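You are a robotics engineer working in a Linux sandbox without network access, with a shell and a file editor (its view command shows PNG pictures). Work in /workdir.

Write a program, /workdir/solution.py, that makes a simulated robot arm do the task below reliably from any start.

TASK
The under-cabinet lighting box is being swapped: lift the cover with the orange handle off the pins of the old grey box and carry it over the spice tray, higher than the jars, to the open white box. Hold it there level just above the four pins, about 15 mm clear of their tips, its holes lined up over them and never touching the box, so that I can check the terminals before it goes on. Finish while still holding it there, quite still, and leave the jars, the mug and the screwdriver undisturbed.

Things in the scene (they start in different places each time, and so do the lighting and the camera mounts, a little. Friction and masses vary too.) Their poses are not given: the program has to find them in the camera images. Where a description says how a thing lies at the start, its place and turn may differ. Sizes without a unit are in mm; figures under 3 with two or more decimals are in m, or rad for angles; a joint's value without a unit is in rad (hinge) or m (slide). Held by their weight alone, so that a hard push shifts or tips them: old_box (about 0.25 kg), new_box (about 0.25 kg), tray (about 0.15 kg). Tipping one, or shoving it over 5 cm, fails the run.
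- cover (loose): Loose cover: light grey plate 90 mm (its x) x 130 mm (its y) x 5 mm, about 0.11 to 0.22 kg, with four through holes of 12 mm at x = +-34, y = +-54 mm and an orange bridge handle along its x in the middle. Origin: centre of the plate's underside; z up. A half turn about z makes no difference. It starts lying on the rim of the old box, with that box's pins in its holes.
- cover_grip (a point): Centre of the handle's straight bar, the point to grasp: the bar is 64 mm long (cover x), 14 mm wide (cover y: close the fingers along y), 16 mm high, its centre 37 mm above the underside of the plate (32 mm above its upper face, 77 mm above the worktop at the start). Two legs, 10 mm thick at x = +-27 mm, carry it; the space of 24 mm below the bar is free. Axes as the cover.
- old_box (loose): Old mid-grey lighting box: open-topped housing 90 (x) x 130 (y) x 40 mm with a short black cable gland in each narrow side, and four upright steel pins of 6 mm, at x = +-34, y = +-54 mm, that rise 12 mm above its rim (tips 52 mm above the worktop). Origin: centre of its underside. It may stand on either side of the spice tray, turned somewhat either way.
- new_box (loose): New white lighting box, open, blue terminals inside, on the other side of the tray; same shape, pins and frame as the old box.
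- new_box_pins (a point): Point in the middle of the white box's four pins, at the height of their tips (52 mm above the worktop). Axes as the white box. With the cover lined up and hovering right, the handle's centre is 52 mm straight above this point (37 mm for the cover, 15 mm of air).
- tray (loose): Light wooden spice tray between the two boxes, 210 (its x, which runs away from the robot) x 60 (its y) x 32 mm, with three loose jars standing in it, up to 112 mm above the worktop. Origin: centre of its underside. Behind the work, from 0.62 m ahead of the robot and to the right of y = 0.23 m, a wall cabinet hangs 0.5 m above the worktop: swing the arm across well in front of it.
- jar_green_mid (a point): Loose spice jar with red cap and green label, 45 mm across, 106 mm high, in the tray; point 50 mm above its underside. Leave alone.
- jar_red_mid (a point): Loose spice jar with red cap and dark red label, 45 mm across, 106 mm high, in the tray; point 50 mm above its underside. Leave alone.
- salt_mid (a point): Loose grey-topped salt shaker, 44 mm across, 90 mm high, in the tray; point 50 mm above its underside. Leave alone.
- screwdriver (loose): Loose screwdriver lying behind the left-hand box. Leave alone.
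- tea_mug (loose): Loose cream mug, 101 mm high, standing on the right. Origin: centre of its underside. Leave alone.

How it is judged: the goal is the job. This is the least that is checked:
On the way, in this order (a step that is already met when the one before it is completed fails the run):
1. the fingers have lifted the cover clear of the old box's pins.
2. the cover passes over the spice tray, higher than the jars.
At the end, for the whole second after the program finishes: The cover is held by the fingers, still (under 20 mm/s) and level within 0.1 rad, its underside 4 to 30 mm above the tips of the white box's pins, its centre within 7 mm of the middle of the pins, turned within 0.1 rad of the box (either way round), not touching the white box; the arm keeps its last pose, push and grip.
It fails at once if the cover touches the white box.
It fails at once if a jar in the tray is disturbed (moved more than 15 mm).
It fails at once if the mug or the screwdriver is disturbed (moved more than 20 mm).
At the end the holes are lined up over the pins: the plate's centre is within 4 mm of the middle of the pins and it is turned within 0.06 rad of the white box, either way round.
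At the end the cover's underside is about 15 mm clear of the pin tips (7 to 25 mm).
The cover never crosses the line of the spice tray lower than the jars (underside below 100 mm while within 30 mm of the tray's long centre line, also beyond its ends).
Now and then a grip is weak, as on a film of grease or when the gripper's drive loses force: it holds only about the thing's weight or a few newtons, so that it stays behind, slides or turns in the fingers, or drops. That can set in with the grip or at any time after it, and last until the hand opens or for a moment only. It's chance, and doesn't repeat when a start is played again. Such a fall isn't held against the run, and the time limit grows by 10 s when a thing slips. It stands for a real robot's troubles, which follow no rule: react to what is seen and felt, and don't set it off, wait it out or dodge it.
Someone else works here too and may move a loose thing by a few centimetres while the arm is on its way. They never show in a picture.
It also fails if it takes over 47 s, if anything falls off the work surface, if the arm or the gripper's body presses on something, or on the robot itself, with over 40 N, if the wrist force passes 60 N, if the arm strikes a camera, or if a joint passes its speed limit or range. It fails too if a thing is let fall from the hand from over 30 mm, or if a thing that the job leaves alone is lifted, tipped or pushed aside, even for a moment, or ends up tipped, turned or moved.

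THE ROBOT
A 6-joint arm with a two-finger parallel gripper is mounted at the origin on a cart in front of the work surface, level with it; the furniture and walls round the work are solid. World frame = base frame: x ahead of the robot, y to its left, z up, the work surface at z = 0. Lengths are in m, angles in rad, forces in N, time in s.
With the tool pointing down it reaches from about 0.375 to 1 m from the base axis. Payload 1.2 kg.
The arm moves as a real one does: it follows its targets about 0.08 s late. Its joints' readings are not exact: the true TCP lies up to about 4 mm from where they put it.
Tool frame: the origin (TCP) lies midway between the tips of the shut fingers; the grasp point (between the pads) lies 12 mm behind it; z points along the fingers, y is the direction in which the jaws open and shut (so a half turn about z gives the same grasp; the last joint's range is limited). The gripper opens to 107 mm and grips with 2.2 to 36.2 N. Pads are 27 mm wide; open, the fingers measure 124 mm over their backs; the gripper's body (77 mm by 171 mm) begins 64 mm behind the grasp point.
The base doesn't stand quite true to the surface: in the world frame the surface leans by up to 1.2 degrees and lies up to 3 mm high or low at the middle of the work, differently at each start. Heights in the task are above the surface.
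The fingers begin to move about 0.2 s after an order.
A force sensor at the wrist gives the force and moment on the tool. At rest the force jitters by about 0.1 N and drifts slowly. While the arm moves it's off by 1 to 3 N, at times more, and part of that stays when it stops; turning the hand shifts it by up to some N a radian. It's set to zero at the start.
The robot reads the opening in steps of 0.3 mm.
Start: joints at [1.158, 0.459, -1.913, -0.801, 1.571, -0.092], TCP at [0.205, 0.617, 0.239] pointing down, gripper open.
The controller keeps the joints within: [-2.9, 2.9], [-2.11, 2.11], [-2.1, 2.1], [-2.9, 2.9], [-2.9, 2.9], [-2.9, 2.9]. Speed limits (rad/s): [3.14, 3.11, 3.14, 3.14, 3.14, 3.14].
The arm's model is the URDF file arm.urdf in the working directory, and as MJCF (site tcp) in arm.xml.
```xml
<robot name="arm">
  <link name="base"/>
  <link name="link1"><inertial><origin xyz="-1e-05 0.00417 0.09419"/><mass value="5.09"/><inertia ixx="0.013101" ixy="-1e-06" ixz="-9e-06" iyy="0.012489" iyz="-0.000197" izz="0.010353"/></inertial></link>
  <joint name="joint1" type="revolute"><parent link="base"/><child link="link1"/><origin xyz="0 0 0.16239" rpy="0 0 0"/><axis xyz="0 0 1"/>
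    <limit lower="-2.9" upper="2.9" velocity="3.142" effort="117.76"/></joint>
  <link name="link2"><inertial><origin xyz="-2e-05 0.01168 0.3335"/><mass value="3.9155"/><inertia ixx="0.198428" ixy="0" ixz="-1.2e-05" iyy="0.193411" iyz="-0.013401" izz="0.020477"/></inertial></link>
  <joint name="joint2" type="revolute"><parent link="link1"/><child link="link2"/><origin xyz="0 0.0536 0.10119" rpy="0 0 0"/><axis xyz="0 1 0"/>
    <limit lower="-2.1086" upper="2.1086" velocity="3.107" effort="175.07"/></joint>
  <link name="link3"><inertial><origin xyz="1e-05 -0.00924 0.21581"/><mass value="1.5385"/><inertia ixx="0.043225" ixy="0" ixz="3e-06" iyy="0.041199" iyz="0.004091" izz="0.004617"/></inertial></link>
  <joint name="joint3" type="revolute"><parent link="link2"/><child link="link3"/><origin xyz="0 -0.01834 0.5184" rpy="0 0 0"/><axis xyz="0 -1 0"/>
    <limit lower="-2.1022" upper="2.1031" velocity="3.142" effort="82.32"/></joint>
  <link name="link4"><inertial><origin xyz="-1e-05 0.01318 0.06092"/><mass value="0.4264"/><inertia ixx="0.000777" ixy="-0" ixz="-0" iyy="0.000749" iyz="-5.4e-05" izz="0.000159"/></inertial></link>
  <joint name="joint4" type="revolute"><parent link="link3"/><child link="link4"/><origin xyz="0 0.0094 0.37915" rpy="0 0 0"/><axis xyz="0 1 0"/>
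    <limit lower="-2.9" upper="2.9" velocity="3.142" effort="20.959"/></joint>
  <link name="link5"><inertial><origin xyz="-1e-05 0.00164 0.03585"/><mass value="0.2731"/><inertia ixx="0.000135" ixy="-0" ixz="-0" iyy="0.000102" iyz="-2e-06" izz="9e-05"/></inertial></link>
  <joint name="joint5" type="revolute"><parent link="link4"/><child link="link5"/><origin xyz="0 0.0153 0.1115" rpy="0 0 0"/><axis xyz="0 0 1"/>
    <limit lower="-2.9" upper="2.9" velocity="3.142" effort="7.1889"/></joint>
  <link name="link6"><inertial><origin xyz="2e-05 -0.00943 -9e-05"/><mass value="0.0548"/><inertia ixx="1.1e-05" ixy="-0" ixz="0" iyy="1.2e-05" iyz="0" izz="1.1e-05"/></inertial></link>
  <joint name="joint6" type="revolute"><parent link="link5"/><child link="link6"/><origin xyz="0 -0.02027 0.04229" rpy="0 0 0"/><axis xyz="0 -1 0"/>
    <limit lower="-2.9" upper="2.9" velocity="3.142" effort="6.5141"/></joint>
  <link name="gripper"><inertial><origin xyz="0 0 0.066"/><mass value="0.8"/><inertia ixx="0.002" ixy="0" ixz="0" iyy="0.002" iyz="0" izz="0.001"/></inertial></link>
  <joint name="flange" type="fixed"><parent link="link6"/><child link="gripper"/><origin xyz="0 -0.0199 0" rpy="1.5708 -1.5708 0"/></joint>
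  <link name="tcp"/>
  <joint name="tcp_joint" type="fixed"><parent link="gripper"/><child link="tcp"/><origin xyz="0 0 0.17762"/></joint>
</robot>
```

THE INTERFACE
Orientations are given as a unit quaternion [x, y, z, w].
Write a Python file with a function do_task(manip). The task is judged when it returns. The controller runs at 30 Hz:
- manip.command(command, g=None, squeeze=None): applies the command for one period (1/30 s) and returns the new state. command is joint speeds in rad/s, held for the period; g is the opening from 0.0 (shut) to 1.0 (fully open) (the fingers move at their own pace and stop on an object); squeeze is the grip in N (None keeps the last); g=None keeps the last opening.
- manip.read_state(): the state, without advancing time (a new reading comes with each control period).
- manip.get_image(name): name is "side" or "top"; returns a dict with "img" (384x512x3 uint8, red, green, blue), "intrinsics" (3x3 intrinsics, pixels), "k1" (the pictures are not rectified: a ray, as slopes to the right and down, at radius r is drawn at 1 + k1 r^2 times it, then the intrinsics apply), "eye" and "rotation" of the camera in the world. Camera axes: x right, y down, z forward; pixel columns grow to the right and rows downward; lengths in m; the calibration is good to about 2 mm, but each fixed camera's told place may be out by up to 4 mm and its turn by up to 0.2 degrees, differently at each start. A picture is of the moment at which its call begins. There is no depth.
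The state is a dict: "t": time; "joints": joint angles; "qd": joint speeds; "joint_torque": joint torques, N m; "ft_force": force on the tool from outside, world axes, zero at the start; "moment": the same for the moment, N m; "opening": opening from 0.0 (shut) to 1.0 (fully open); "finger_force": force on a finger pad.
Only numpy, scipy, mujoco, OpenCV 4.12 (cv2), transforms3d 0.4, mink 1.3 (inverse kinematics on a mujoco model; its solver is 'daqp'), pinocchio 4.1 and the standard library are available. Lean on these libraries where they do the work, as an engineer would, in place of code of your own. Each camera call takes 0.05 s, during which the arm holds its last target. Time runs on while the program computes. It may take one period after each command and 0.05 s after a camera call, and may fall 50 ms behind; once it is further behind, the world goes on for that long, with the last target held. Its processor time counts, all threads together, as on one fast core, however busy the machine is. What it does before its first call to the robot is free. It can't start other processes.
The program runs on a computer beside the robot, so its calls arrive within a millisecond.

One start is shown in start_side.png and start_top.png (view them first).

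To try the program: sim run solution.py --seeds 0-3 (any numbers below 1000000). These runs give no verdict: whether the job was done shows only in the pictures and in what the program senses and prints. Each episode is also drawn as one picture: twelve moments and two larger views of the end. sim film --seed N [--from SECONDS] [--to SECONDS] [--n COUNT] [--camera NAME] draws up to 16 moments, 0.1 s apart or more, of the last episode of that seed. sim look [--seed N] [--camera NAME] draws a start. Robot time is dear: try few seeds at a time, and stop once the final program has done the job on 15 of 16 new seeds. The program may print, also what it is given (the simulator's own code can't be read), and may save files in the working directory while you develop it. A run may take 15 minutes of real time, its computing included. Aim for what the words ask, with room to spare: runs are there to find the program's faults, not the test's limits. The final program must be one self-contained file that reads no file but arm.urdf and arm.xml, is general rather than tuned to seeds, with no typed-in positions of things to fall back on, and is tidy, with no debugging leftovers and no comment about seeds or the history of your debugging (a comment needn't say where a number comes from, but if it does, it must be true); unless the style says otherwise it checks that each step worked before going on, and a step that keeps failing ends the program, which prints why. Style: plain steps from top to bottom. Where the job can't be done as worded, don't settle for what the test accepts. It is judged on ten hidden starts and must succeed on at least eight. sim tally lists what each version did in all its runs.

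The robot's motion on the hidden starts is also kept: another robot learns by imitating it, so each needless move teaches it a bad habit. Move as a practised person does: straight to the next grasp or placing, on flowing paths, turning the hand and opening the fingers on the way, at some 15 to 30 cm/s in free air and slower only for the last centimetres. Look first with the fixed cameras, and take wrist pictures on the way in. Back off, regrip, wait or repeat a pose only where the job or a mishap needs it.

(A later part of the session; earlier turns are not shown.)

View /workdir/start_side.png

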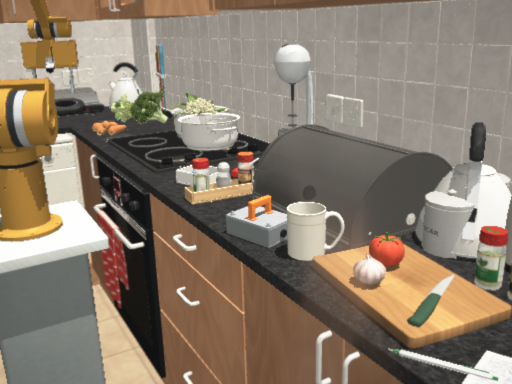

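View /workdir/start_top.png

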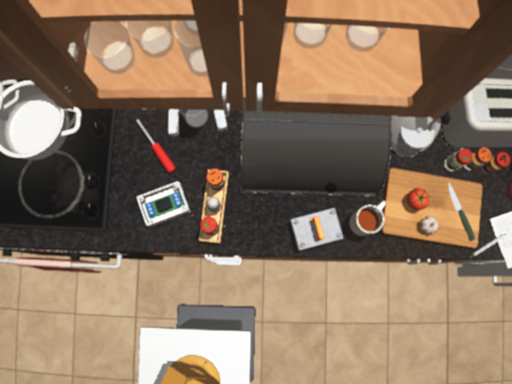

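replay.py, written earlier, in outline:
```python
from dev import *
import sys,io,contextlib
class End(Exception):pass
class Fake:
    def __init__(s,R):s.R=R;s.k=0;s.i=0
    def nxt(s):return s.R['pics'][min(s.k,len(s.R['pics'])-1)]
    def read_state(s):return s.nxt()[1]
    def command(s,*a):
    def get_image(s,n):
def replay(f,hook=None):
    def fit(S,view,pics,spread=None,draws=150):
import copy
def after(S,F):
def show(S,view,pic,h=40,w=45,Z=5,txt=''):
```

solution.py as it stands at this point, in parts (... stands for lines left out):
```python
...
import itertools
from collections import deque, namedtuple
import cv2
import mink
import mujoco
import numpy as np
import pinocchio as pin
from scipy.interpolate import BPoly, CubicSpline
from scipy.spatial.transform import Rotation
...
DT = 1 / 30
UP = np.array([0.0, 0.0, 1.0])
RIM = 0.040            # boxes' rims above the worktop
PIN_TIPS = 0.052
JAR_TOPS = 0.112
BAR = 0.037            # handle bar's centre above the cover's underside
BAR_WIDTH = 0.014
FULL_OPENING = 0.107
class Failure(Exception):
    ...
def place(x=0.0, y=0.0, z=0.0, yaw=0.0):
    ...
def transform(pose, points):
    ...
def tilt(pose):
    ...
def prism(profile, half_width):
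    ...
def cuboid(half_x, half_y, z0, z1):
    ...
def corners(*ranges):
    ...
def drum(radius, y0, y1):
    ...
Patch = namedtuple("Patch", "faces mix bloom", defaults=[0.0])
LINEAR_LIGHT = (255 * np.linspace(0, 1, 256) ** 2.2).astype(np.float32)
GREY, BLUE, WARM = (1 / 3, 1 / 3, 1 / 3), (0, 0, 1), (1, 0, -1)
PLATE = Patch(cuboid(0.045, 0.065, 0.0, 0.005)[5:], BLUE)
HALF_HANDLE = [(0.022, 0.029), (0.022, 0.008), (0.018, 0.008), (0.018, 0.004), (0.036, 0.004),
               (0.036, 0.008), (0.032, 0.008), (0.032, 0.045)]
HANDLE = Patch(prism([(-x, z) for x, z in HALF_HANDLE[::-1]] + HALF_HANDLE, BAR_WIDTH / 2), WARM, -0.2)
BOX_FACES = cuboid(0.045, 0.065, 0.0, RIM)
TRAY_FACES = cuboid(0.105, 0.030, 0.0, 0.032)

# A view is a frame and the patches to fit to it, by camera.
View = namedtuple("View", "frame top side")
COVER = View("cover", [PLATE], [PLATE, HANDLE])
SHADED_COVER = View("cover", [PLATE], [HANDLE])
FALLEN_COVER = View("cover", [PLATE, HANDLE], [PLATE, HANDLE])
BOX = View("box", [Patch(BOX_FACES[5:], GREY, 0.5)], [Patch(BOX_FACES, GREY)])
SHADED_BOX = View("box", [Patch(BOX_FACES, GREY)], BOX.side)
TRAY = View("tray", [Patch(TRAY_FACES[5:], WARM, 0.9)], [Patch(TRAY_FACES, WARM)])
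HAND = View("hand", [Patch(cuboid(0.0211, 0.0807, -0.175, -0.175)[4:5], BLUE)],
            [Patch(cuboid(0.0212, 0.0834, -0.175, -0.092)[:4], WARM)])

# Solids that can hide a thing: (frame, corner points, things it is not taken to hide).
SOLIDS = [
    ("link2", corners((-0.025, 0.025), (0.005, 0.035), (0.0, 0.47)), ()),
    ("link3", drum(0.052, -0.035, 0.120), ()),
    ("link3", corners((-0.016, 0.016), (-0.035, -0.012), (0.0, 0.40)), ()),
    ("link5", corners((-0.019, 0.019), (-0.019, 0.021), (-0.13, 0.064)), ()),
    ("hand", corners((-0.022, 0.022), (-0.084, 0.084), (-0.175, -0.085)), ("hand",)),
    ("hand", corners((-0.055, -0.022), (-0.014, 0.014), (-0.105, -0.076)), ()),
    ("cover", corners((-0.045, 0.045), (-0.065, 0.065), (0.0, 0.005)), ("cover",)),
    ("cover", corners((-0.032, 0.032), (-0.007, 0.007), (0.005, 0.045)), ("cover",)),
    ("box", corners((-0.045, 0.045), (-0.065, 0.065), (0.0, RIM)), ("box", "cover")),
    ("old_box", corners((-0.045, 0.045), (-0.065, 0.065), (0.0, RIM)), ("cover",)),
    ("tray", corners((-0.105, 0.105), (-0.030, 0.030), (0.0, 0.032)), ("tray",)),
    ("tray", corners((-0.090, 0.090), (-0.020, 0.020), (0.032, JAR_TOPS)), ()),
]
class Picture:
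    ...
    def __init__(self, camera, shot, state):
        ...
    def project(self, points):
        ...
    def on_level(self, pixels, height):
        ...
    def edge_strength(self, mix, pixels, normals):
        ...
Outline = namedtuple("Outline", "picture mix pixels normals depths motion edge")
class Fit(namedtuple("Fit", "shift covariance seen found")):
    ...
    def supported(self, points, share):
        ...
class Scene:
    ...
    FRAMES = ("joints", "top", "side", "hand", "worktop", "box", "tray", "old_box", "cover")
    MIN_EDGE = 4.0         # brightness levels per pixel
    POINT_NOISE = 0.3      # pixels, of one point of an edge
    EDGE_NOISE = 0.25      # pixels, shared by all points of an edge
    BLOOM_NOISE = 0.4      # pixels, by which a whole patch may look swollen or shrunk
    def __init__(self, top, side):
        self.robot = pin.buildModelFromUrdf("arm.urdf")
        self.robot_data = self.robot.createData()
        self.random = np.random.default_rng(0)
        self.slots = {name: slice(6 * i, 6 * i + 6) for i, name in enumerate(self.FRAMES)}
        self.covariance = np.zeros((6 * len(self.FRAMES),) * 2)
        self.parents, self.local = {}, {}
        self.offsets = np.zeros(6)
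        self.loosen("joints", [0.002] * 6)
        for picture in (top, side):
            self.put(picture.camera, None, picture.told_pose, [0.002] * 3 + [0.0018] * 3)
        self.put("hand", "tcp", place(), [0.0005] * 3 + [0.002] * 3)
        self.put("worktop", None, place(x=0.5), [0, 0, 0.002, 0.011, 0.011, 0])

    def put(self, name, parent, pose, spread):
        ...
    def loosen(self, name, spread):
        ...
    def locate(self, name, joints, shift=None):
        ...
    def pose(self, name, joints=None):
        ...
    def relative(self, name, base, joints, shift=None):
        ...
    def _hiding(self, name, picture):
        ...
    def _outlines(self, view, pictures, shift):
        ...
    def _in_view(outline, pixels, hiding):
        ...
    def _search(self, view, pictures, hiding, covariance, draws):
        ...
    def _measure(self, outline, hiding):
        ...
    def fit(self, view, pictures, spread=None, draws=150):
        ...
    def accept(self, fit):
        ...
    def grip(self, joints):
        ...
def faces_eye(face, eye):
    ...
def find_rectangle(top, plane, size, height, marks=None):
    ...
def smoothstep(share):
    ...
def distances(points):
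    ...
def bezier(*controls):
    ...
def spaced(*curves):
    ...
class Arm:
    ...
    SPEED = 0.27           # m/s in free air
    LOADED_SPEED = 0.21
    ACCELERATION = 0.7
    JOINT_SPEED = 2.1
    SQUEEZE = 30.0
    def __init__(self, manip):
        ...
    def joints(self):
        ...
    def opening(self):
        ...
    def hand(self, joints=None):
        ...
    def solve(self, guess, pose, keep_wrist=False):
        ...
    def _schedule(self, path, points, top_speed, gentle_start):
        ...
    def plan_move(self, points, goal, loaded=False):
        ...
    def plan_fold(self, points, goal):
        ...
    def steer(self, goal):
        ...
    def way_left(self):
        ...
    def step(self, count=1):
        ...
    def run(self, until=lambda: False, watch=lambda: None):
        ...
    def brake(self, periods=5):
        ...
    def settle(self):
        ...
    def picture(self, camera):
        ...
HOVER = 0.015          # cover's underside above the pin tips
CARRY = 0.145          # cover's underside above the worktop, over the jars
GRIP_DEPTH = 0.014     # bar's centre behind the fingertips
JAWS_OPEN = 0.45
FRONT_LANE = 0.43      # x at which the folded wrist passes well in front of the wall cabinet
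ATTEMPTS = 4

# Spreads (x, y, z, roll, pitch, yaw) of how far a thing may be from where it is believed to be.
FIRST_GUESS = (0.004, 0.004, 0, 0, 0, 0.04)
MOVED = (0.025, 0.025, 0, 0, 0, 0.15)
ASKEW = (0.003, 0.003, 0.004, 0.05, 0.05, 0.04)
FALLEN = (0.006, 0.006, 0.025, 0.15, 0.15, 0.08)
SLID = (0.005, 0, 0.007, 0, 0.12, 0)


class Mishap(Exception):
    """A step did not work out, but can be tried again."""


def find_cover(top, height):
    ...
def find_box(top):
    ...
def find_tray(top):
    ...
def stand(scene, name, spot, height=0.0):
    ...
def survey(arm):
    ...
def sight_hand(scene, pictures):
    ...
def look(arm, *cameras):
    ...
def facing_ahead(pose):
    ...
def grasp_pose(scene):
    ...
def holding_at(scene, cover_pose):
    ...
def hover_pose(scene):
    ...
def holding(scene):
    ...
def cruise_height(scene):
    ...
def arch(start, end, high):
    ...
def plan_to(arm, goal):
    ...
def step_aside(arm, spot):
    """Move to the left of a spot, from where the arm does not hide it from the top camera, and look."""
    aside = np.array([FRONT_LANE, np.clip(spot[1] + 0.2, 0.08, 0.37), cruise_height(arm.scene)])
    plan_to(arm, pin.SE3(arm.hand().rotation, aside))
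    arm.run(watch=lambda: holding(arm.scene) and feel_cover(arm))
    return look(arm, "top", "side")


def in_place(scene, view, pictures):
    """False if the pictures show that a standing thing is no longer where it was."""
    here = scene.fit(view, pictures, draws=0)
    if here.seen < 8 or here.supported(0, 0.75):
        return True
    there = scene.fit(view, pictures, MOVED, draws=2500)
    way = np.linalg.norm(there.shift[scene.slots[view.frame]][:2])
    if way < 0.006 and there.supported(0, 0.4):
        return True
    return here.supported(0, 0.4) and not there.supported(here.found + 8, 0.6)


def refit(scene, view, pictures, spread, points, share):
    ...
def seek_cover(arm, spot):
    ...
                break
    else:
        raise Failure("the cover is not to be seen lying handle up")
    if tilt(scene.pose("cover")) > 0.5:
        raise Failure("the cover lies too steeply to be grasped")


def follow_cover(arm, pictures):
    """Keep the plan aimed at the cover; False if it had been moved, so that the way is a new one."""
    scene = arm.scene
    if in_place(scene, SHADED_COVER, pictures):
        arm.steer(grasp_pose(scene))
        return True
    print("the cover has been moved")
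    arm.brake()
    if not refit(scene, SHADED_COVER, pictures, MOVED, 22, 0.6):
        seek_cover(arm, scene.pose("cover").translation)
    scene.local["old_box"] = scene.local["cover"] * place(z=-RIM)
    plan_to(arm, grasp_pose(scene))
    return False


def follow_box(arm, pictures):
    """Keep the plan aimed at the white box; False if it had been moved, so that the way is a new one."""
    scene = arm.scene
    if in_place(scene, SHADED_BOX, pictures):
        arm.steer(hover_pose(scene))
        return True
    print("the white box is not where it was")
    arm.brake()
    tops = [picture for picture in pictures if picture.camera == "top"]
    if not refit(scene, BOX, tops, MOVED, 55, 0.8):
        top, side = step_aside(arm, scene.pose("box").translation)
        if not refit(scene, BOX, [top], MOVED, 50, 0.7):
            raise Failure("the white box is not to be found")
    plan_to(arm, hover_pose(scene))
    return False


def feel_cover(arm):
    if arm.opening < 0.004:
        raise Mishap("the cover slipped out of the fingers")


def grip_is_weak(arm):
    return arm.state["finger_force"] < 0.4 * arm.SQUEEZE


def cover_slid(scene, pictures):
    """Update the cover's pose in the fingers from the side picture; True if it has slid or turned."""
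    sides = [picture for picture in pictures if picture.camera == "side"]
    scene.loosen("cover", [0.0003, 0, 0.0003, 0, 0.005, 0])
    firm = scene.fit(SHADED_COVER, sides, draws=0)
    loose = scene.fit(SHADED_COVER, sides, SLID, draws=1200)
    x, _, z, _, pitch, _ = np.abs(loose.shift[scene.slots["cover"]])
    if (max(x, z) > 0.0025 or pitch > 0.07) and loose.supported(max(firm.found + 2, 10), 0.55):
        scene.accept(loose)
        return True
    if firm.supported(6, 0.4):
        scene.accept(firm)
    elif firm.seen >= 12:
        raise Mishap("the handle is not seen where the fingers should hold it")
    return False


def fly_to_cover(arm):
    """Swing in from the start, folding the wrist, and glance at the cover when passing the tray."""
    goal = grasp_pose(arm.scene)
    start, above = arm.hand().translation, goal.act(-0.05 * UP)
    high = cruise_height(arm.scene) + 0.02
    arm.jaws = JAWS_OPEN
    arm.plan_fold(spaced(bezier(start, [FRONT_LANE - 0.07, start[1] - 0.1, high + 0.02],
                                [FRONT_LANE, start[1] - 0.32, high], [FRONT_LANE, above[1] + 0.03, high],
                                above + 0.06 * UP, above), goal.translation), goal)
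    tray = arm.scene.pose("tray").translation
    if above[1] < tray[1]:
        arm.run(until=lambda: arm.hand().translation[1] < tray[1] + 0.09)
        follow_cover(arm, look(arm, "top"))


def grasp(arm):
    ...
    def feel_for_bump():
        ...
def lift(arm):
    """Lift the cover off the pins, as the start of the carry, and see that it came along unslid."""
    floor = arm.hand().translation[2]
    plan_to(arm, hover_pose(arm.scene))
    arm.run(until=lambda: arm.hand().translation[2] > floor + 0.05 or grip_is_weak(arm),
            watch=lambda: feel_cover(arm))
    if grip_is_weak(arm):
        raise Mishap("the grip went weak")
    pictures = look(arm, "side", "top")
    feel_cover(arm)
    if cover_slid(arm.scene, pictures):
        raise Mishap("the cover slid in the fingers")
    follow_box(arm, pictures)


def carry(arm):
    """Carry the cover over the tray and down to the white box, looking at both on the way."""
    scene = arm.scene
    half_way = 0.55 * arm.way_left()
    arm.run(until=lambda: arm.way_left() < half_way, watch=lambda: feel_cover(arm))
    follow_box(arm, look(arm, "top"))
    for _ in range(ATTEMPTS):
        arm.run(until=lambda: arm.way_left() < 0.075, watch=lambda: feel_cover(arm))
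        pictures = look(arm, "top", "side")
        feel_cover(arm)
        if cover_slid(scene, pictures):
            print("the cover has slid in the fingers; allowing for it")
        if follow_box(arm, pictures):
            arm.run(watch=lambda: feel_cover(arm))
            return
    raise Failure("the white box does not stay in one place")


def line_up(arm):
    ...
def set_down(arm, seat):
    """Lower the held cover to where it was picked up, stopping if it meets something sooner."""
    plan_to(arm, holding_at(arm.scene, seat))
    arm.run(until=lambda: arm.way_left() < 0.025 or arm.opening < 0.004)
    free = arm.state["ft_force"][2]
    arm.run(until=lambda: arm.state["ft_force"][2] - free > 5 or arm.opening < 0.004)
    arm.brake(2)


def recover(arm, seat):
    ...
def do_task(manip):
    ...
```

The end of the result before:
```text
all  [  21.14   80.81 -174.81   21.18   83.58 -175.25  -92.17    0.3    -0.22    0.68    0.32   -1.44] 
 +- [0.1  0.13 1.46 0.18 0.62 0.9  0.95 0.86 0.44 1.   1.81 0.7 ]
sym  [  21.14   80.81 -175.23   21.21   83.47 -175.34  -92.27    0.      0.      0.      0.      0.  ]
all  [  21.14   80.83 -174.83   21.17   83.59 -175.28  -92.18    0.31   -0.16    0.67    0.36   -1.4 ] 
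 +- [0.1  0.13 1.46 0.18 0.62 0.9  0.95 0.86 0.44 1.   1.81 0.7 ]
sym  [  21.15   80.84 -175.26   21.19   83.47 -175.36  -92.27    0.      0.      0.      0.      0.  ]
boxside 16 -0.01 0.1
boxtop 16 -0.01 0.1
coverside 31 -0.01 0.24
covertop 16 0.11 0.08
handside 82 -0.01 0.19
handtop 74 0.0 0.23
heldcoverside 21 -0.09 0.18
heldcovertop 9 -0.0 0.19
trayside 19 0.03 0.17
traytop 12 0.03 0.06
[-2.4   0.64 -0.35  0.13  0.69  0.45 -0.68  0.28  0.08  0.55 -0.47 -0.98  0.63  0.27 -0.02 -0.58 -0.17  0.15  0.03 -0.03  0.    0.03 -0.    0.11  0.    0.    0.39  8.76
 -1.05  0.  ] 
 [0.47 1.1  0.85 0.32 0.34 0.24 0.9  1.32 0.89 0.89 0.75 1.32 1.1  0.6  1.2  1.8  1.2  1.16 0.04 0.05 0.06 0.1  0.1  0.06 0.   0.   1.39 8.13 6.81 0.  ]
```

```bash
cd /workdir; python - <<'E'
s=open('solution.py').read()
a=s.index('def in_place');b=s.index('def refit')
s=s[:a]+'''def in_place(scene, views, pictures):
    """False if the pictures show that a standing thing, in any of its looks, is not where it was."""
    here = max((scene.fit(view, pictures, draws=0) for view in views), key=lambda fit: fit.found)
    if here.supported(40, 0.75):
        return True
    there = scene.fit(views[0], pictures, MOVED, draws=2500)
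    if np.linalg.norm(there.shift[scene.slots[views[0].frame]][:2]) < 0.010:
        return here.seen < 8 or here.supported(0, 0.35) or there.supported(0, 0.5)
    return not there.supported(here.found + 10, 0.6) and (here.seen < 8 or here.supported(0, 0.35))


'''+s[b:]
s=s.replace('in_place(scene, SHADED_COVER,','in_place(scene, [SHADED_COVER],').replace('if in_place(scene, SHADED_BOX,','if scene.box_confirmed or in_place(scene, [BOX, BOX_WITH_WALLS],')
s=s.replace('SHADED_BOX = View("box", [Patch(BOX_FACES, GREY)]','BOX_WITH_WALLS = View("box", [Patch(BOX_FACES, GREY, 0.3)]')
s=s.replace('''        top, side = step_aside(arm, scene.pose("box").translation)
''','''        believed = scene.pose("box").translation
        top, _ = step_aside(arm, believed)
''').replace('''            raise Failure("the white box is not to be found")
''','''            raise Failure("the white box is not to be found")
        scene.box_confirmed = np.linalg.norm(scene.pose("box").translation - believed) < 0.005
''').replace('''        self.offsets = np.zeros(6)
''','''        self.offsets = np.zeros(6)
        self.box_confirmed = False    # a clear view has refuted what a half-hidden one suggested
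''')
s=s.replace('SLID = (0.005, 0, 0.007, 0, 0.12, 0)','SLID = (0.006, 0, 0.009, 0, 0.15, 0)').replace('SLID, draws=1200','SLID, draws=2000')
s=s.replace('plan_to(arm, holding_at(arm.scene, seat))','plan_to(arm, holding_at(arm.scene, seat * place(z=0.003)))')
open('solution.py','w').write(s)
E
cat > t10.py <<'E'
from replay import *
for f in sorted(glob.glob('rec/e*')):
    if len(sys.argv)>1 and not any(a in f for a in sys.argv[1:]):continue
    out=[]
    def hook(k,S,view,pics,spread,F):
        if k>2 and view.frame!='hand':out.append('%d:%s%s %d/%d'%(k,view.frame[0],'*'*(spread is not None),F.found,F.seen)+('' if spread is None else ' '+str(np.round(F.shift[S.slots[view.frame]][[0,2,4] if holding(S) and view.frame=='cover' else [0,1,5]]*1e3).astype(int).tolist())))
    print(f);replay(f,hook);print('  ',' | '.join(out[:40]))
E
python t10.py; cat solution.py wrap.py > devrun.py; sim run devrun.py --seeds 6-11 | grep -v drawn
```

```text
rec/e290042_222273.pkl
the white box is not where it was
(diverged at picture 11 of 11 )
   4:c 56/58 | 6:c 24/24 | 6:c* 23/23 [1, -1, -6] | 6:b 137/152 | 6:b 121/150 | 7:b 4/74 | 7:b 3/72 | 7:b* 74/74 [-18, 17, 0] | 7:b* 74/74 [-18, 17, 0] | 9:c 33/38 | 9:c* 32/38 [0, 0, -5] | 9:b 73/77 | 9:b 73/77 | 11:c 33/36 | 11:c* 33/36 [-1, 0, 21] | 11:b 55/55 | 11:b 55/55
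rec/e293572_222302.pkl
the cover has slid in the fingers; allowing for it
(diverged at picture 13 of 29 )
   4:c 41/42 | 6:c 21/22 | 6:c* 22/22 [0, 0, 23] | 6:b 141/150 | 6:b 131/148 | 7:b 74/74 | 7:b 62/72 | 9:c 17/36 | 9:c* 27/36 [0, -5, -12] | 9:b 77/88 | 9:b 73/88 | 11:c 0/0 | 11:c* 2/2 [0, 4, 78] | 11:b 141/150 | 11:b 127/148 | 13:c 0/0 | 13:c* 2/2 [0, 4, 78] | 13:b 141/150 | 13:b 128/148
rec/e297110_222315.pkl
the white box is not where it was
giving up: the white box is not to be found
   3:c 71/74 | 5:c 48/50 | 7:c 34/35 | 7:c* 35/35 [0, -1, 21] | 7:b 79/79 | 7:b 63/77 | 8:b 32/34 | 8:b 30/33 | 8:b* 32/34 [0, 0, -1] | 10:c 29/30 | 10:c* 28/29 [0, 1, 7] | 10:b 0/5 | 10:b 0/5 | 10:b* 11/11 [19, -2, 1] | 10:b* 11/11 [19, -2, 1] | 12:b* 28/30 [19, -4, 2]
rec/e335283_222285.pkl
(diverged at picture 8 of 18 )
   3:c 75/75 | 5:c 45/50 | 7:c 33/36 | 7:c* 32/36 [0, -1, 10] | 7:b 101/106 | 7:b 90/107 | 8:b 73/73 | 8:b 62/74
seed 6: ran (11.09 s, 0.06 s of it while the program computed)
  peaks (forces smoothed over 0.04 s; joint_speed as a share of its limit): {'wrist_N': 3.1, 'joint_speed': 0.67}
  printed:
    holding the cover 15 mm above the pins, 0.6 mm off centre
    id 321577 fly_to_cover@0.2 grasp@3.1 lift@5.6 carry@6.6 line_up@9.5 end 9.7 maxgap 0.14 ffmin 30.0
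seed 7: ran (9.54 s, 0.06 s of it while the program computed)
  peaks (forces smoothed over 0.04 s; joint_speed as a share of its limit): {'wrist_N': 2.46, 'joint_speed': 0.67}
  printed:
    holding the cover 15 mm above the pins, 0.4 mm off centre
    id 306561 fly_to_cover@0.2 grasp@0.2 lift@4.2 carry@5.2 line_up@8.0 end 8.2 maxgap 0.14 ffmin 30.0
seed 8: ran (14.39 s, 0.06 s of it while the program computed)
  peaks (forces smoothed over 0.04 s; joint_speed as a share of its limit): {'wrist_N': 2.23, 'joint_speed': 0.67}; upsets: ['new_box was moved 16 mm at 7.6 s']
  printed:
    the white box is not where it was
    holding the cover 15 mm above the pins, 0.5 mm off centre
    id 301582 fly_to_cover@0.2 grasp@3.0 lift@5.2 carry@6.2 step_aside@8.3 line_up@12.8 end 13.0 maxgap 0.14 ffmin 30.0
seed 9: ran (15.54 s, 0.06 s of it while the program computed)
  peaks (forces smoothed over 0.04 s; joint_speed as a share of its limit): {'wrist_N': 2.78, 'joint_speed': 0.67}; upsets: ['new_box was moved 22 mm at 7.0 s']
  printed:
    the white box is not where it was
    holding the cover 14 mm above the pins, 0.2 mm off centre
    id 308050 fly_to_cover@0.2 grasp@0.2 lift@4.1 carry@5.1 step_aside@7.7 line_up@14.0 end 14.2 maxgap 0.14 ffmin 30.0
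seed 10: ran (10.33 s, 0.07 s of it while the program computed)
  peaks (forces smoothed over 0.04 s; joint_speed as a share of its limit): {'wrist_N': 2.67, 'joint_speed': 0.67}
  printed:
    holding the cover 15 mm above the pins, 0.1 mm off centre
    id 324496 fly_to_cover@0.2 grasp@3.1 lift@5.3 carry@6.2 line_up@8.8 end 9.0 maxgap 0.15 ffmin 30.0
seed 11: ran (10.47 s, 0.07 s of it while the program computed)
  peaks (forces smoothed over 0.04 s; joint_speed as a share of its limit): {'wrist_N': 2.24, 'joint_speed': 0.67}
  printed:
    holding the cover 15 mm above the pins, 0.3 mm off centre
    id 284490 fly_to_cover@0.2 grasp@3.1 lift@5.4 carry@6.3 line_up@8.9 end 9.1 maxgap 0.16 ffmin 30.0
6 run
```

```bash
cd /workdir; python t10.py 301582 308050 321577 324496 284490 306561; cat > t11.py <<'E'
from replay import *
rng=np.random.default_rng(1)
for f in sorted(glob.glob('rec/e*')):
    P=[]
    def hook(k,S,view,pics,spread,F):
        if view is solution.BOX and spread is None and k>7 and S.pose('box').translation[1]<0 and len(pics)==2:P.append((k,after(S,Fit(F.shift*0,S.covariance,0,0)),pics))
    with contextlib.redirect_stdout(io.StringIO()):S=replay(f,hook)
    for k,T,pics in P[:3]:
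        if abs(T.relative('cover','box',pics[-1].joints)[0].translation[1])>.1:continue
        true=S.pose('box');E=[]
        for i in range(6):
            U=copy.copy(T);U.local=dict(T.local);a=rng.uniform(0,6.3);U.local['box']=S.local['box']*place(.025*np.cos(a),.025*np.sin(a),0,0)
            F=U.fit(BOX,pics,MOVED,5000);U=after(U,F);e=S.local['box'].inverse()*U.local['box']
            Tr,M=U.relative('box','hand',pics[-1].joints);M=place(*Tr.translation).inverse().action@M
            E.append('%d/%d %s %.0f'%(F.found,F.seen,(e.translation[:2]*1e3).round(1),pin.log3(e.rotation)[2]*1e3))
        print(f[4:11],k,E,np.sqrt(np.diag(M@U.covariance@M.T))[[0,1,5]]*1e3)
E
python t11.py
```

```bash
cd /workdir; ls pics | grep film
```

```text
rec/e284490_222558.pkl
holding the cover 15 mm above the pins, 0.3 mm off centre
   3:c 73/75 | 5:c 40/57 | 5:c* 41/57 [0, 0, -2] | 7:c 30/41 | 7:c* 31/40 [3, -3, -5] | 7:b 90/90 | 7:b 54/88 | 8:b 24/25 | 8:b 19/23 | 8:b* 24/25 [0, 0, 0] | 10:c 23/23 | 10:c* 23/23 [0, 0, 0] | 10:b 17/17 | 10:b 17/17 | 10:b* 17/17 [0, 0, -21] | 12:c 15/15 | 12:c* 14/14 [0, 0, -18] | 12:b 36/36 | 12:b 17/45 | 12:b* 35/36 [0, 0, -10]
rec/e301582_222549.pkl
the white box is not where it was
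holding the cover 15 mm above the pins, 0.5 mm off centre
   3:c 74/74 | 5:c 39/52 | 5:c* 39/52 [-1, -2, 10] | 7:c 31/35 | 7:c* 29/34 [1, -2, 21] | 7:b 100/102 | 7:b 87/103 | 8:b 16/16 | 8:b 14/16 | 8:b* 16/16 [0, 0, -21] | 10:c 26/28 | 10:c* 26/28 [0, 0, 8] | 10:b 4/47 | 10:b 4/48 | 10:b* 42/43 [8, 13, 4] | 10:b* 13/14 [8, 0, -1] | 12:b* 72/72 [8, 14, -2] | 14:c 26/28 | 14:c* 26/27 [0, 0, 12] | 14:b 59/61 | 14:b 43/62 | 16:c 26/28 | 16:c* 26/28 [0, -1, -11] | 16:b 37/38 | 16:b 33/49 | 16:b* 36/37 [1, -1, 8]
rec/e306561_222524.pkl
holding the cover 15 mm above the pins, 0.4 mm off centre
   4:c 38/45 | 4:c* 38/45 [0, 0, -6] | 6:c 29/29 | 6:c* 29/29 [-1, 0, 16] | 6:b 119/148 | 6:b 97/148 | 7:b 74/74 | 7:b 52/74 | 9:c 25/32 | 9:c* 25/32 [0, 0, 4] | 9:b 49/79 | 9:b 47/77 | 9:b* 50/79 [-1, -1, -2] | 11:c 30/31 | 11:c* 30/31 [0, 0, -5] | 11:b 30/54 | 11:b 30/54 | 11:b* 32/54 [-1, -3, 0]
rec/e308050_222546.pkl
the white box is not where it was
holding the cover 14 mm above the pins, 0.2 mm off centre
   4:c 47/49 | 6:c 24/25 | 6:c* 24/25 [0, -2, 3] | 6:b 144/150 | 6:b 120/148 | 7:b 74/74 | 7:b 50/72 | 9:c 29/36 | 9:c* 29/36 [0, 0, 5] | 9:b 8/86 | 9:b 8/85 | 9:b* 89/94 [-16, -15, -4] | 9:b* 17/17 [-15, -15, -16] | 11:b* 74/74 [-16, -15, 0] | 13:c 31/38 | 13:c* 31/38 [0, 0, 7] | 13:b 73/77 | 13:b 73/77 | 15:c 32/36 | 15:c* 31/36 [0, -1, 2] | 15:b 54/55 | 15:b 54/55
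rec/e321577_222527.pkl
holding the cover 15 mm above the pins, 0.6 mm off centre
   3:c 74/74 | 5:c 51/66 | 7:c 35/45 | 7:c* 33/45 [0, -1, 7] | 7:b 99/101 | 7:b 84/101 | 8:b 5/9 | 8:b 5/8 | 8:b* 18/24 [10, 0, -239] | 10:c 29/29 | 10:c* 29/29 [1, 0, 5] | 10:b 43/44 | 10:b 43/46 | 12:c 24/24 | 12:c* 25/25 [0, 0, 1] | 12:b 34/34 | 12:b 24/39 | 12:b* 34/34 [0, 0, -3]
rec/e324496_222549.pkl
holding the cover 15 mm above the pins, 0.1 mm off centre
   3:c 74/74 | 5:c 39/48 | 5:c* 39/48 [0, -1, -37] | 7:c 31/33 | 7:c* 30/33 [-1, 0, 31] | 7:b 101/101 | 7:b 85/100 | 8:b 18/20 | 8:b 16/21 | 8:b* 17/20 [-1, 0, -2] | 10:c 26/26 | 10:c* 26/26 [0, 0, 9] | 10:b 42/43 | 10:b 40/46 | 12:c 22/22 | 12:c* 23/23 [-1, 0, 12] | 12:b 40/41 | 12:b 33/54
e290042 9 ['73/77 [-0.4 -2.5] -4', '73/77 [-0.4 -2.5] -4', '73/77 [-0.4 -2.4] -4', '73/77 [-0.4 -2.5] -4', '73/77 [-0.4 -2.4] -4', '73/77 [-0.4 -2.5] -4'] [0.94 1.72 5.02]
e290042 11 ['55/55 [-0.4 -2.7] -3', '55/55 [-0.4 -2.5] -3', '55/55 [-0.4 -2.6] -3', '55/55 [-0.4 -2.5] -3', '55/55 [-0.4 -2.7] -3', '55/55 [-0.4 -2.6] -3'] [0.78 1.76 5.78]
e293572 9 ['78/88 [-0.  -0.4] -1', '79/88 [-0.  -0.4] -1', '78/88 [-0.  -0.4] -1', '79/88 [-0.  -0.4] -1', '78/88 [-0.  -0.3] -0', '79/88 [-0.  -0.4] -1'] [0.98 1.31 4.79]
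e306561 9 ['50/79 [-0.6 -0.9] -2', '50/79 [-0.6 -0.9] -3', '50/79 [-0.6 -1. ] -3', '50/79 [-0.6 -0.9] -2', '49/79 [-0.6 -0.9] -3', '50/79 [-0.6 -0.9] -2'] [1.02 1.45 6.59]
e306561 11 ['31/54 [-0.7 -2.7] 0', '32/54 [-0.8 -2.8] 0', '32/54 [-0.9 -2.8] -0', '32/54 [-0.8 -2.5] 0', '32/54 [-0.7 -2.5] 0', '31/54 [-0.7 -2.7] 1'] [1.04 1.93 7.27]
e308050 9 ['89/94 [0.1 0. ] -5', '89/94 [0.2 0.1] -5', '89/94 [0.1 0. ] -5', '89/94 [0.1 0. ] -5', '89/94 [0.1 0. ] -5', '88/94 [0.1 0. ] -5'] [0.94 1.35 4.41]
e308050 13 ['73/77 [ 0.1 -0.8] -1', '73/77 [ 0.  -0.9] -1', '73/77 [ 0.  -0.9] -1', '73/77 [ 0.1 -0.8] -1', '73/77 [ 0.  -0.9] -1', '73/77 [ 0.  -0.9] -1'] [0.85 1.76 4.55]
e308050 15 ['53/56 [-0.2 -2.4] 0', '53/56 [-0.2 -2.2] 0', '53/56 [-0.2 -2.4] 0', '53/56 [-0.2 -2.4] 0', '53/56 [-0.2 -2.3] 0', '53/56 [-0.2 -2.5] 0'] [0.75 1.85 5.71]
```

```text
film_14_0.png
film_14_1.png
film_16_0.png
film_16_1.png
film_20_2.png
film_20_3.png
film_20_4.png
film_20_5.png
film_26_10.png
film_26_11.png
film_26_6.png
film_26_7.png
film_26_8.png
film_26_9.png
```

View /workdir/pics/film_26_8.png

```bash
cd /workdir; python replay.py 290042:box:9:11 306561:box:9:11 321577:box:8:8 284490:cover:7:7 >/dev/null
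```

View /workdir/pics/z.png

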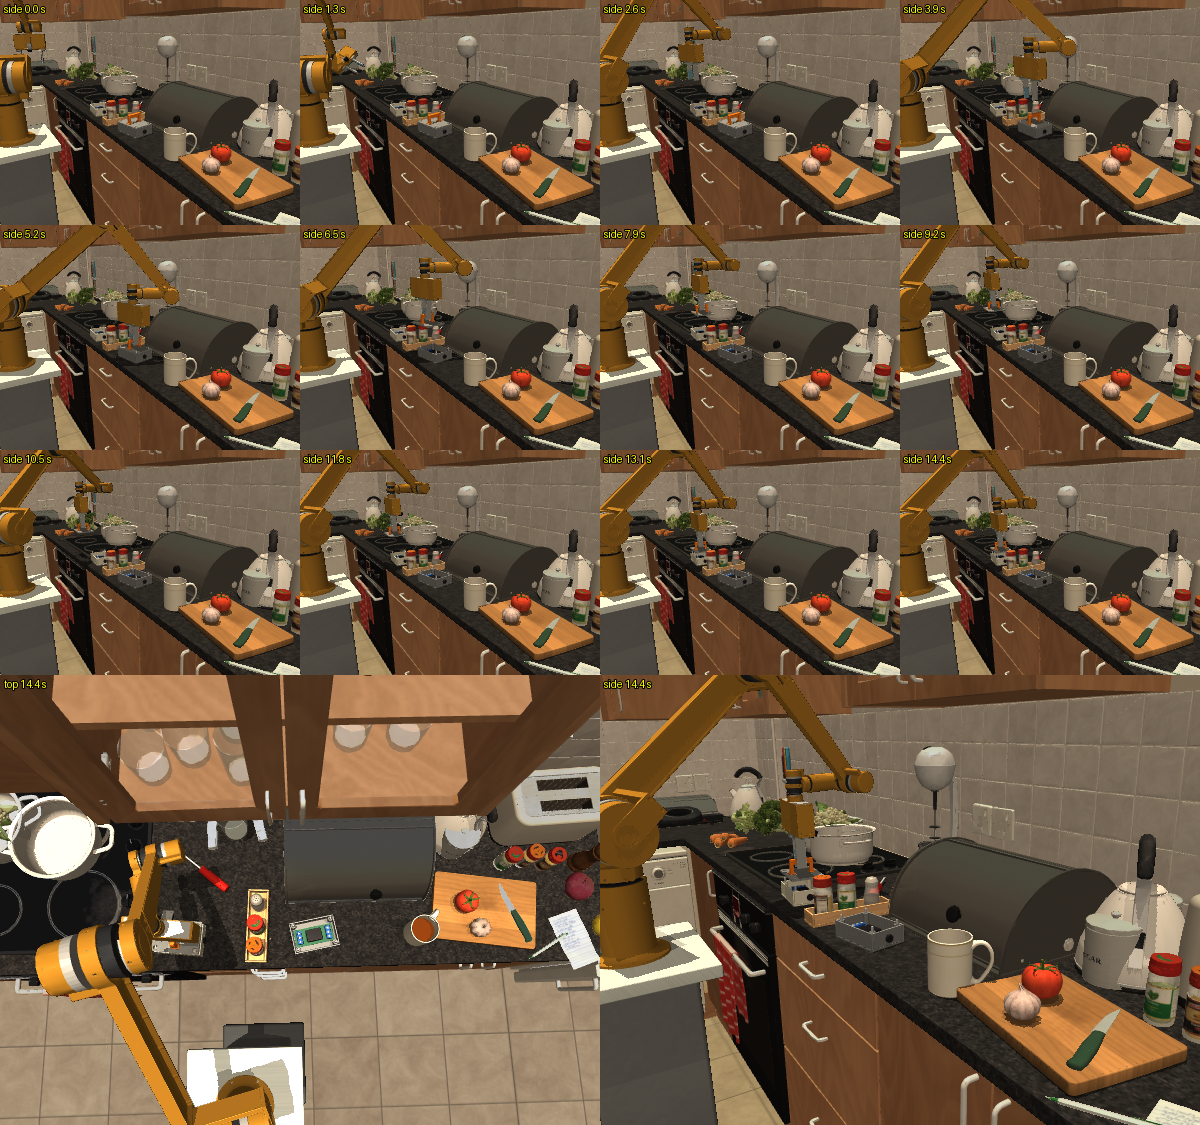

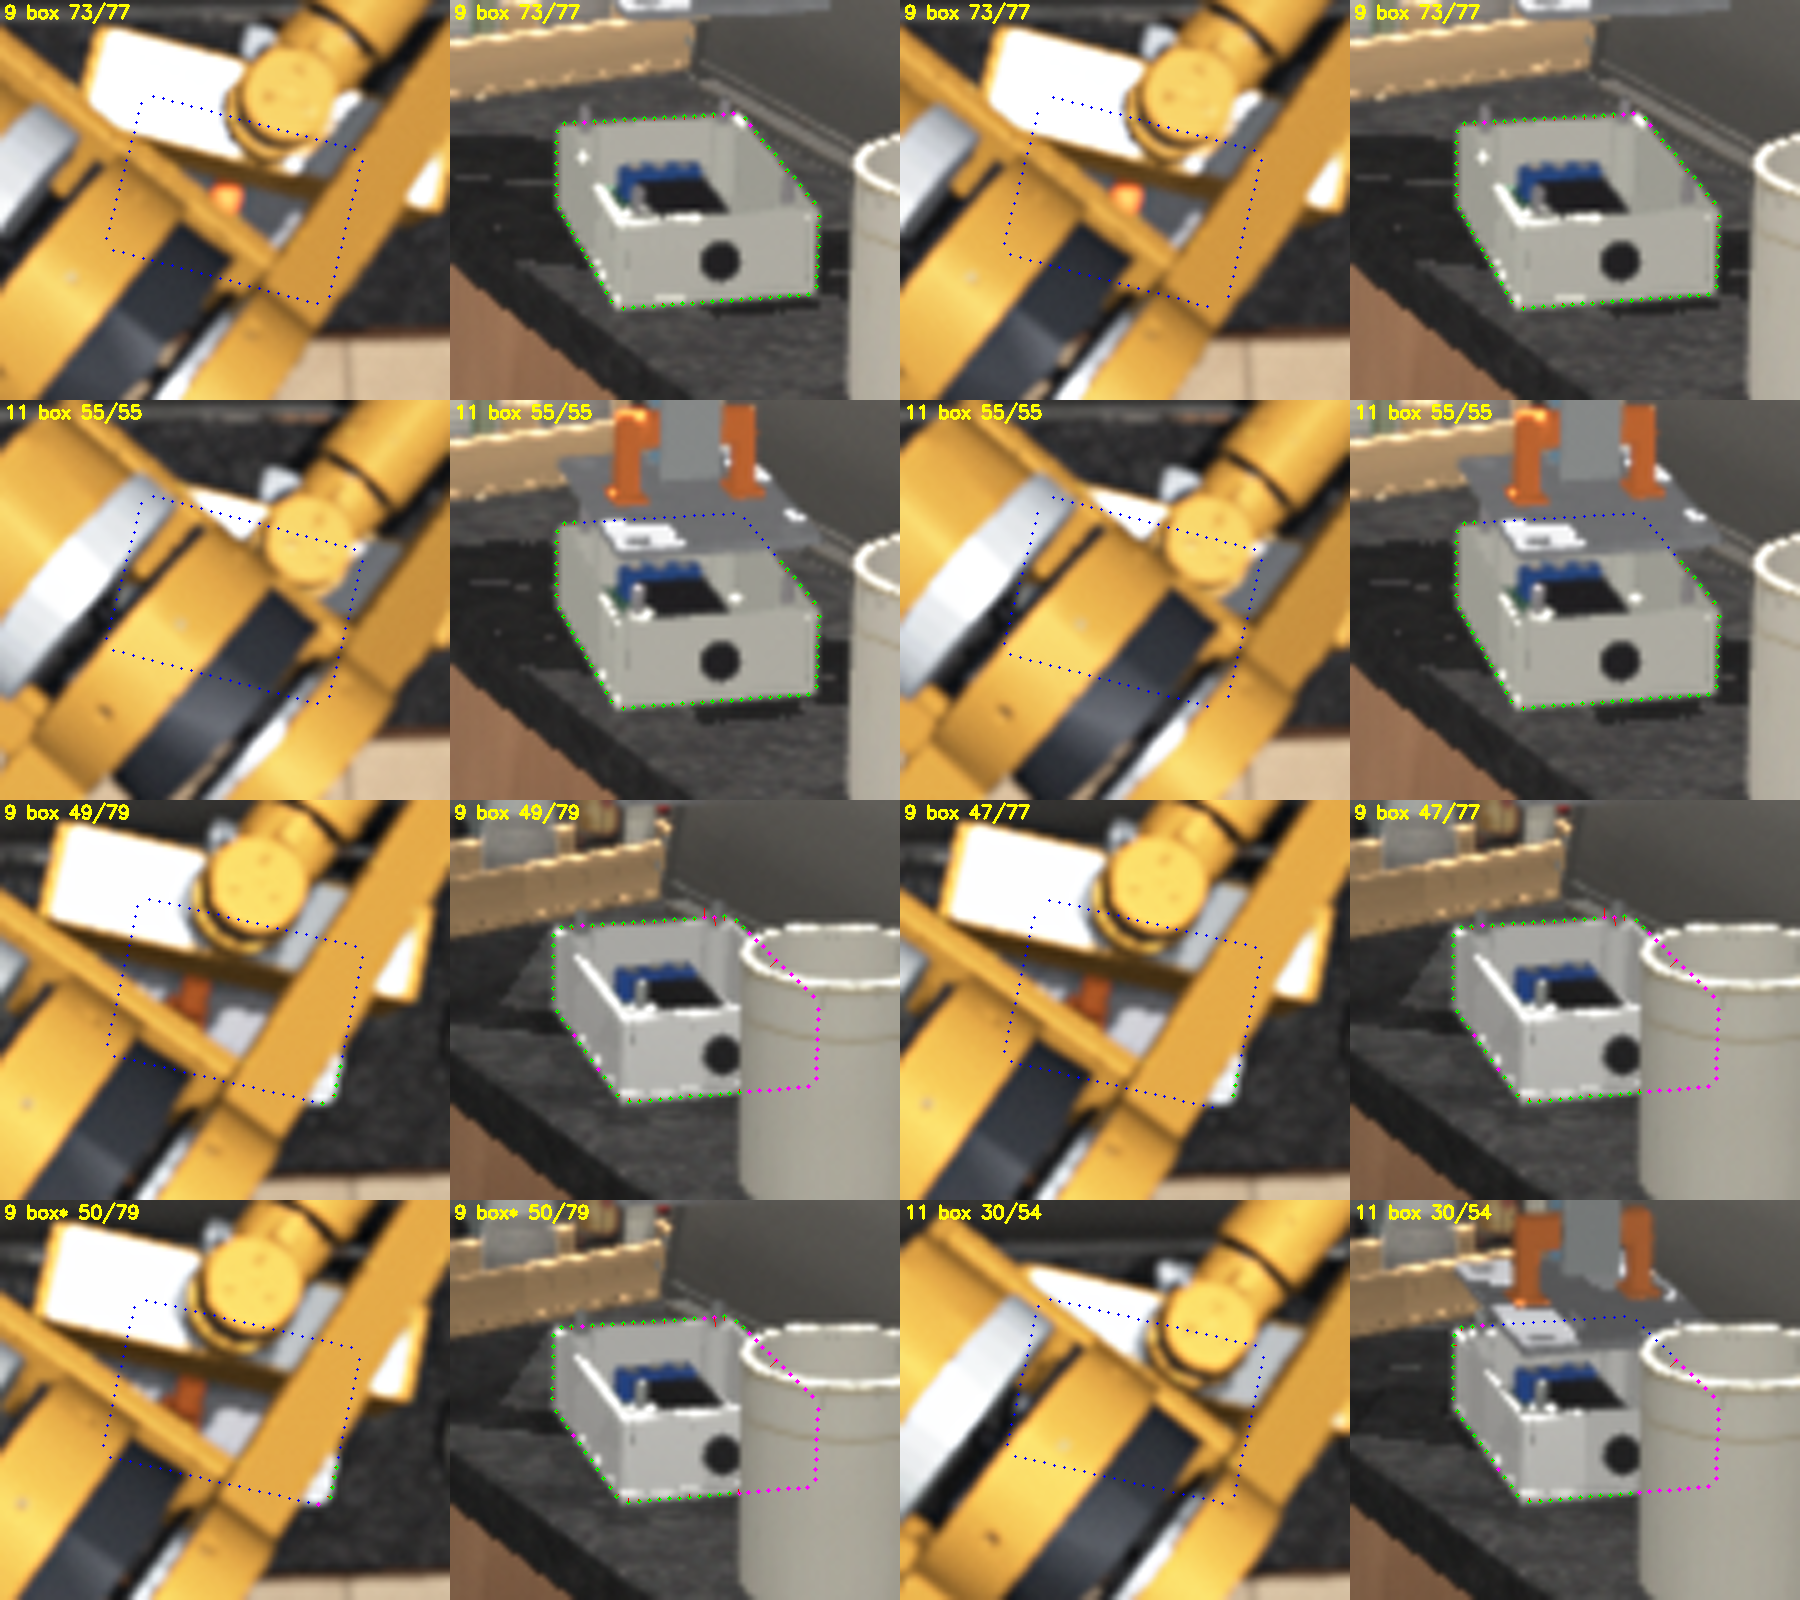

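```bash
cd /workdir; python - <<'E'
s=open('solution.py').read()
a=s.index('def in_place');b=s.index('def refit')
s=s[:a]+'''def in_place(scene, views, pictures):
    """False if the pictures show that a standing thing, in any of its looks, is not where it was."""
    here = max((scene.fit(view, pictures, draws=0) for view in views), key=lambda fit: fit.found)
    if here.supported(40, 0.88):
        return True
    there = scene.fit(views[0], pictures, MOVED, draws=2500)
    apart = np.linalg.norm(there.shift[scene.slots[views[0].frame]][:2]) > 0.007
    if apart and there.supported(here.found + 8, 0.5):
        return False
    return here.seen < 8 or here.supported(0, 0.7) or (not apart and there.found >= 25)


'''+s[b:]
a=s.index('def follow_cover');b=s.index('def feel_cover')
s=s[:a]+'''def follow_cover(arm, pictures):
    """Keep the plan aimed at the cover; False if it had been moved, so that the way is a new one."""
    scene = arm.scene
    if in_place(scene, [SHADED_COVER], pictures):
        arm.steer(grasp_pose(scene))
        return True
    print("the cover is not where it was")
    arm.brake()
    if not refit(scene, SHADED_COVER, pictures, MOVED, 22, 0.6):
        seek_cover(arm, scene.pose("cover").translation)
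    scene.local["old_box"] = scene.local["cover"] * place(z=-RIM)
    plan_to(arm, grasp_pose(scene))
    return False


def glance(scene, view, top):
    """Follow a thing that has been moved, if the top picture happens to show all of it."""
    here = scene.fit(view, [top], draws=0)
    if here.seen >= 50 and not here.supported(0, 0.8) and refit(scene, view, [top], MOVED, 58, 0.85):
        print(f"the {view.frame} has been moved; following it")


def follow_box(arm, pictures):
    """Keep the plan aimed at the white box; False if it took a step aside, so that the way is a new one."""
    scene = arm.scene
    if not (scene.box_confirmed or in_place(scene, [BOX, BOX_WITH_WALLS], pictures)):
        print("the white box is not where it was")
        arm.brake()
        believed = scene.pose("box").translation
        if not refit(scene, BOX, pictures, MOVED, 82, 0.9):
            top, _ = step_aside(arm, believed)
            if not refit(scene, BOX, [top], MOVED, 50, 0.7):
                raise Failure("the white box is not to be found")
        scene.box_confirmed = np.linalg.norm(scene.pose("box").translation - believed) < 0.005
        plan_to(arm, hover_pose(scene))
        return False
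    arm.steer(hover_pose(scene))
    return True


'''+s[b:]
s=s.replace('False if it took a step aside, so that','False if it had been moved, so that')
s=s.replace('''        follow_cover(arm, look(arm, "top"))
''','''        glance(arm.scene, COVER, *look(arm, "top"))
        arm.steer(grasp_pose(arm.scene))
''')
s=s.replace('''        raise Mishap("the cover slid in the fingers")
    follow_box(arm, pictures)
''','''        raise Mishap("the cover slid in the fingers")
    glance(arm.scene, BOX, pictures[1])
    arm.steer(hover_pose(arm.scene))
''')
s=s.replace('''    follow_box(arm, look(arm, "top"))
''','''    glance(scene, BOX, *look(arm, "top"))
    arm.steer(hover_pose(scene))
''')
s=s.replace('''    aside = np.array([FRONT_LANE, np.clip(spot[1] + 0.2, 0.08, 0.37), cruise_height(arm.scene)])''','''    aside = np.array([min(spot[0], FRONT_LANE + 0.04), min(spot[1] + 0.2, 0.38), cruise_height(arm.scene)])''')
s=s.replace('MOVED = (0.025, 0.025, 0, 0, 0, 0.15)','MOVED = (0.022, 0.022, 0, 0, 0, 0.1)').replace('firm.found + 2','firm.found + 4')
s=s.replace('''    scene.local["old_box"] = scene.local["cover"] * place(z=-RIM)
''','')
open('solution.py','w').write(s)
E
python t10.py | grep -v '^  '; cat solution.py wrap.py > devrun.py; sim run devrun.py --seeds 12-19 | grep -v drawn
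```

```text
rec/e284490_222558.pkl
holding the cover 15 mm above the pins, 0.3 mm off centre
rec/e290042_222273.pkl
the box has been moved; following it
(diverged at picture 11 of 11 )
rec/e293572_222302.pkl
the cover has slid in the fingers; allowing for it
(diverged at picture 13 of 29 )
rec/e297110_222315.pkl
the white box is not where it was
giving up: the white box is not to be found
rec/e301582_222549.pkl
the white box is not where it was
holding the cover 15 mm above the pins, 0.5 mm off centre
rec/e306561_222524.pkl
holding the cover 15 mm above the pins, 0.4 mm off centre
rec/e308050_222546.pkl
the white box is not where it was
holding the cover 15 mm above the pins, 0.1 mm off centre
rec/e321577_222527.pkl
holding the cover 15 mm above the pins, 0.6 mm off centre
rec/e324496_222549.pkl
holding the cover 15 mm above the pins, 0.1 mm off centre
rec/e335283_222285.pkl
(diverged at picture 8 of 18 )
seed 12: ran (9.88 s, 0.07 s of it while the program computed)
  peaks (forces smoothed over 0.04 s; joint_speed as a share of its limit): {'wrist_N': 2.24, 'joint_speed': 0.67}
  printed:
    holding the cover 15 mm above the pins, 0.1 mm off centre
    id 280407 fly_to_cover@0.2 grasp@0.2 lift@4.1 carry@5.0 line_up@8.3 end 8.5 maxgap 0.15 ffmin 30.0
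seed 13: ran (9.06 s, 0.07 s of it while the program computed)
  peaks (forces smoothed over 0.04 s; joint_speed as a share of its limit): {'wrist_N': 3.37, 'joint_speed': 0.67}; upsets: ['new_box was moved 32 mm at 5.6 s']
  printed:
    the box has been moved; following it
    holding the cover 15 mm above the pins, 0.1 mm off centre
    id 332757 fly_to_cover@0.2 grasp@0.2 lift@4.1 carry@5.1 line_up@7.5 end 7.7 maxgap 0.16 ffmin 30.0
seed 14: ran (9.52 s, 0.07 s of it while the program computed)
  peaks (forces smoothed over 0.04 s; joint_speed as a share of its limit): {'wrist_N': 2.69, 'joint_speed': 0.67}
  printed:
    holding the cover 15 mm above the pins, 0.3 mm off centre
    id 280534 fly_to_cover@0.2 grasp@0.2 lift@4.0 carry@5.0 line_up@8.0 end 8.2 maxgap 0.15 ffmin 30.0
seed 15: ran (12.02 s, 0.07 s of it while the program computed)
  peaks (forces smoothed over 0.04 s; joint_speed as a share of its limit): {'wrist_N': 2.75, 'joint_speed': 0.67}
  printed:
    the grip went weak; trying again
    holding the cover 15 mm above the pins, 0.5 mm off centre
    id 290592 fly_to_cover@0.2 grasp@0.2 lift@4.0 recover@4.2 set_down@4.4 grasp@5.4 lift@6.1 carry@7.1 line_up@10.4 end 10.7 maxgap 0.16 ffmin 30.0
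seed 16: stopped at 3.41 s: the arm or the gripper's body pressed on something with over 40 N (arm forearm on drinks_mixer_c0) (3.41 s, 0.07 s of it while the program computed)
  peaks (forces smoothed over 0.04 s; joint_speed as a share of its limit): {'wrist_N': 1.58, 'joint_speed': 0.67}
  printed:
    id 296239 fly_to_cover@0.2 grasp@0.2 end 3.4 maxgap 0.15 ffmin 0.0
seed 17: ran (10.82 s, 0.08 s of it while the program computed)
  peaks (forces smoothed over 0.04 s; joint_speed as a share of its limit): {'wrist_N': 2.8, 'joint_speed': 0.67}
  printed:
    holding the cover 15 mm above the pins, 0.3 mm off centre
    id 308846 fly_to_cover@0.2 grasp@2.9 lift@5.5 carry@6.4 line_up@9.2 end 9.5 maxgap 0.17 ffmin 30.0
seed 18: ran (13.52 s, 0.07 s of it while the program computed)
  peaks (forces smoothed over 0.04 s; joint_speed as a share of its limit): {'wrist_N': 3.05, 'joint_speed': 0.67}; upsets: ['new_box was moved 35 mm at 6.6 s']
  printed:
    the white box is not where it was
    holding the cover 14 mm above the pins, 0.5 mm off centre
    id 263944 fly_to_cover@0.2 grasp@0.2 lift@4.2 carry@5.2 step_aside@7.4 line_up@12.0 end 12.2 maxgap 0.16 ffmin 30.0
seed 19: ran (9.92 s, 0.07 s of it while the program computed)
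  peaks (forces smoothed over 0.04 s; joint_speed as a share of its limit): {'wrist_N': 2.98, 'joint_speed': 0.67}
  printed:
    holding the cover 14 mm above the pins, 0.3 mm off centre
    id 281322 fly_to_cover@0.2 grasp@0.2 lift@4.1 carry@5.0 line_up@8.3 end 8.6 maxgap 0.15 ffmin 30.0
8 run
```

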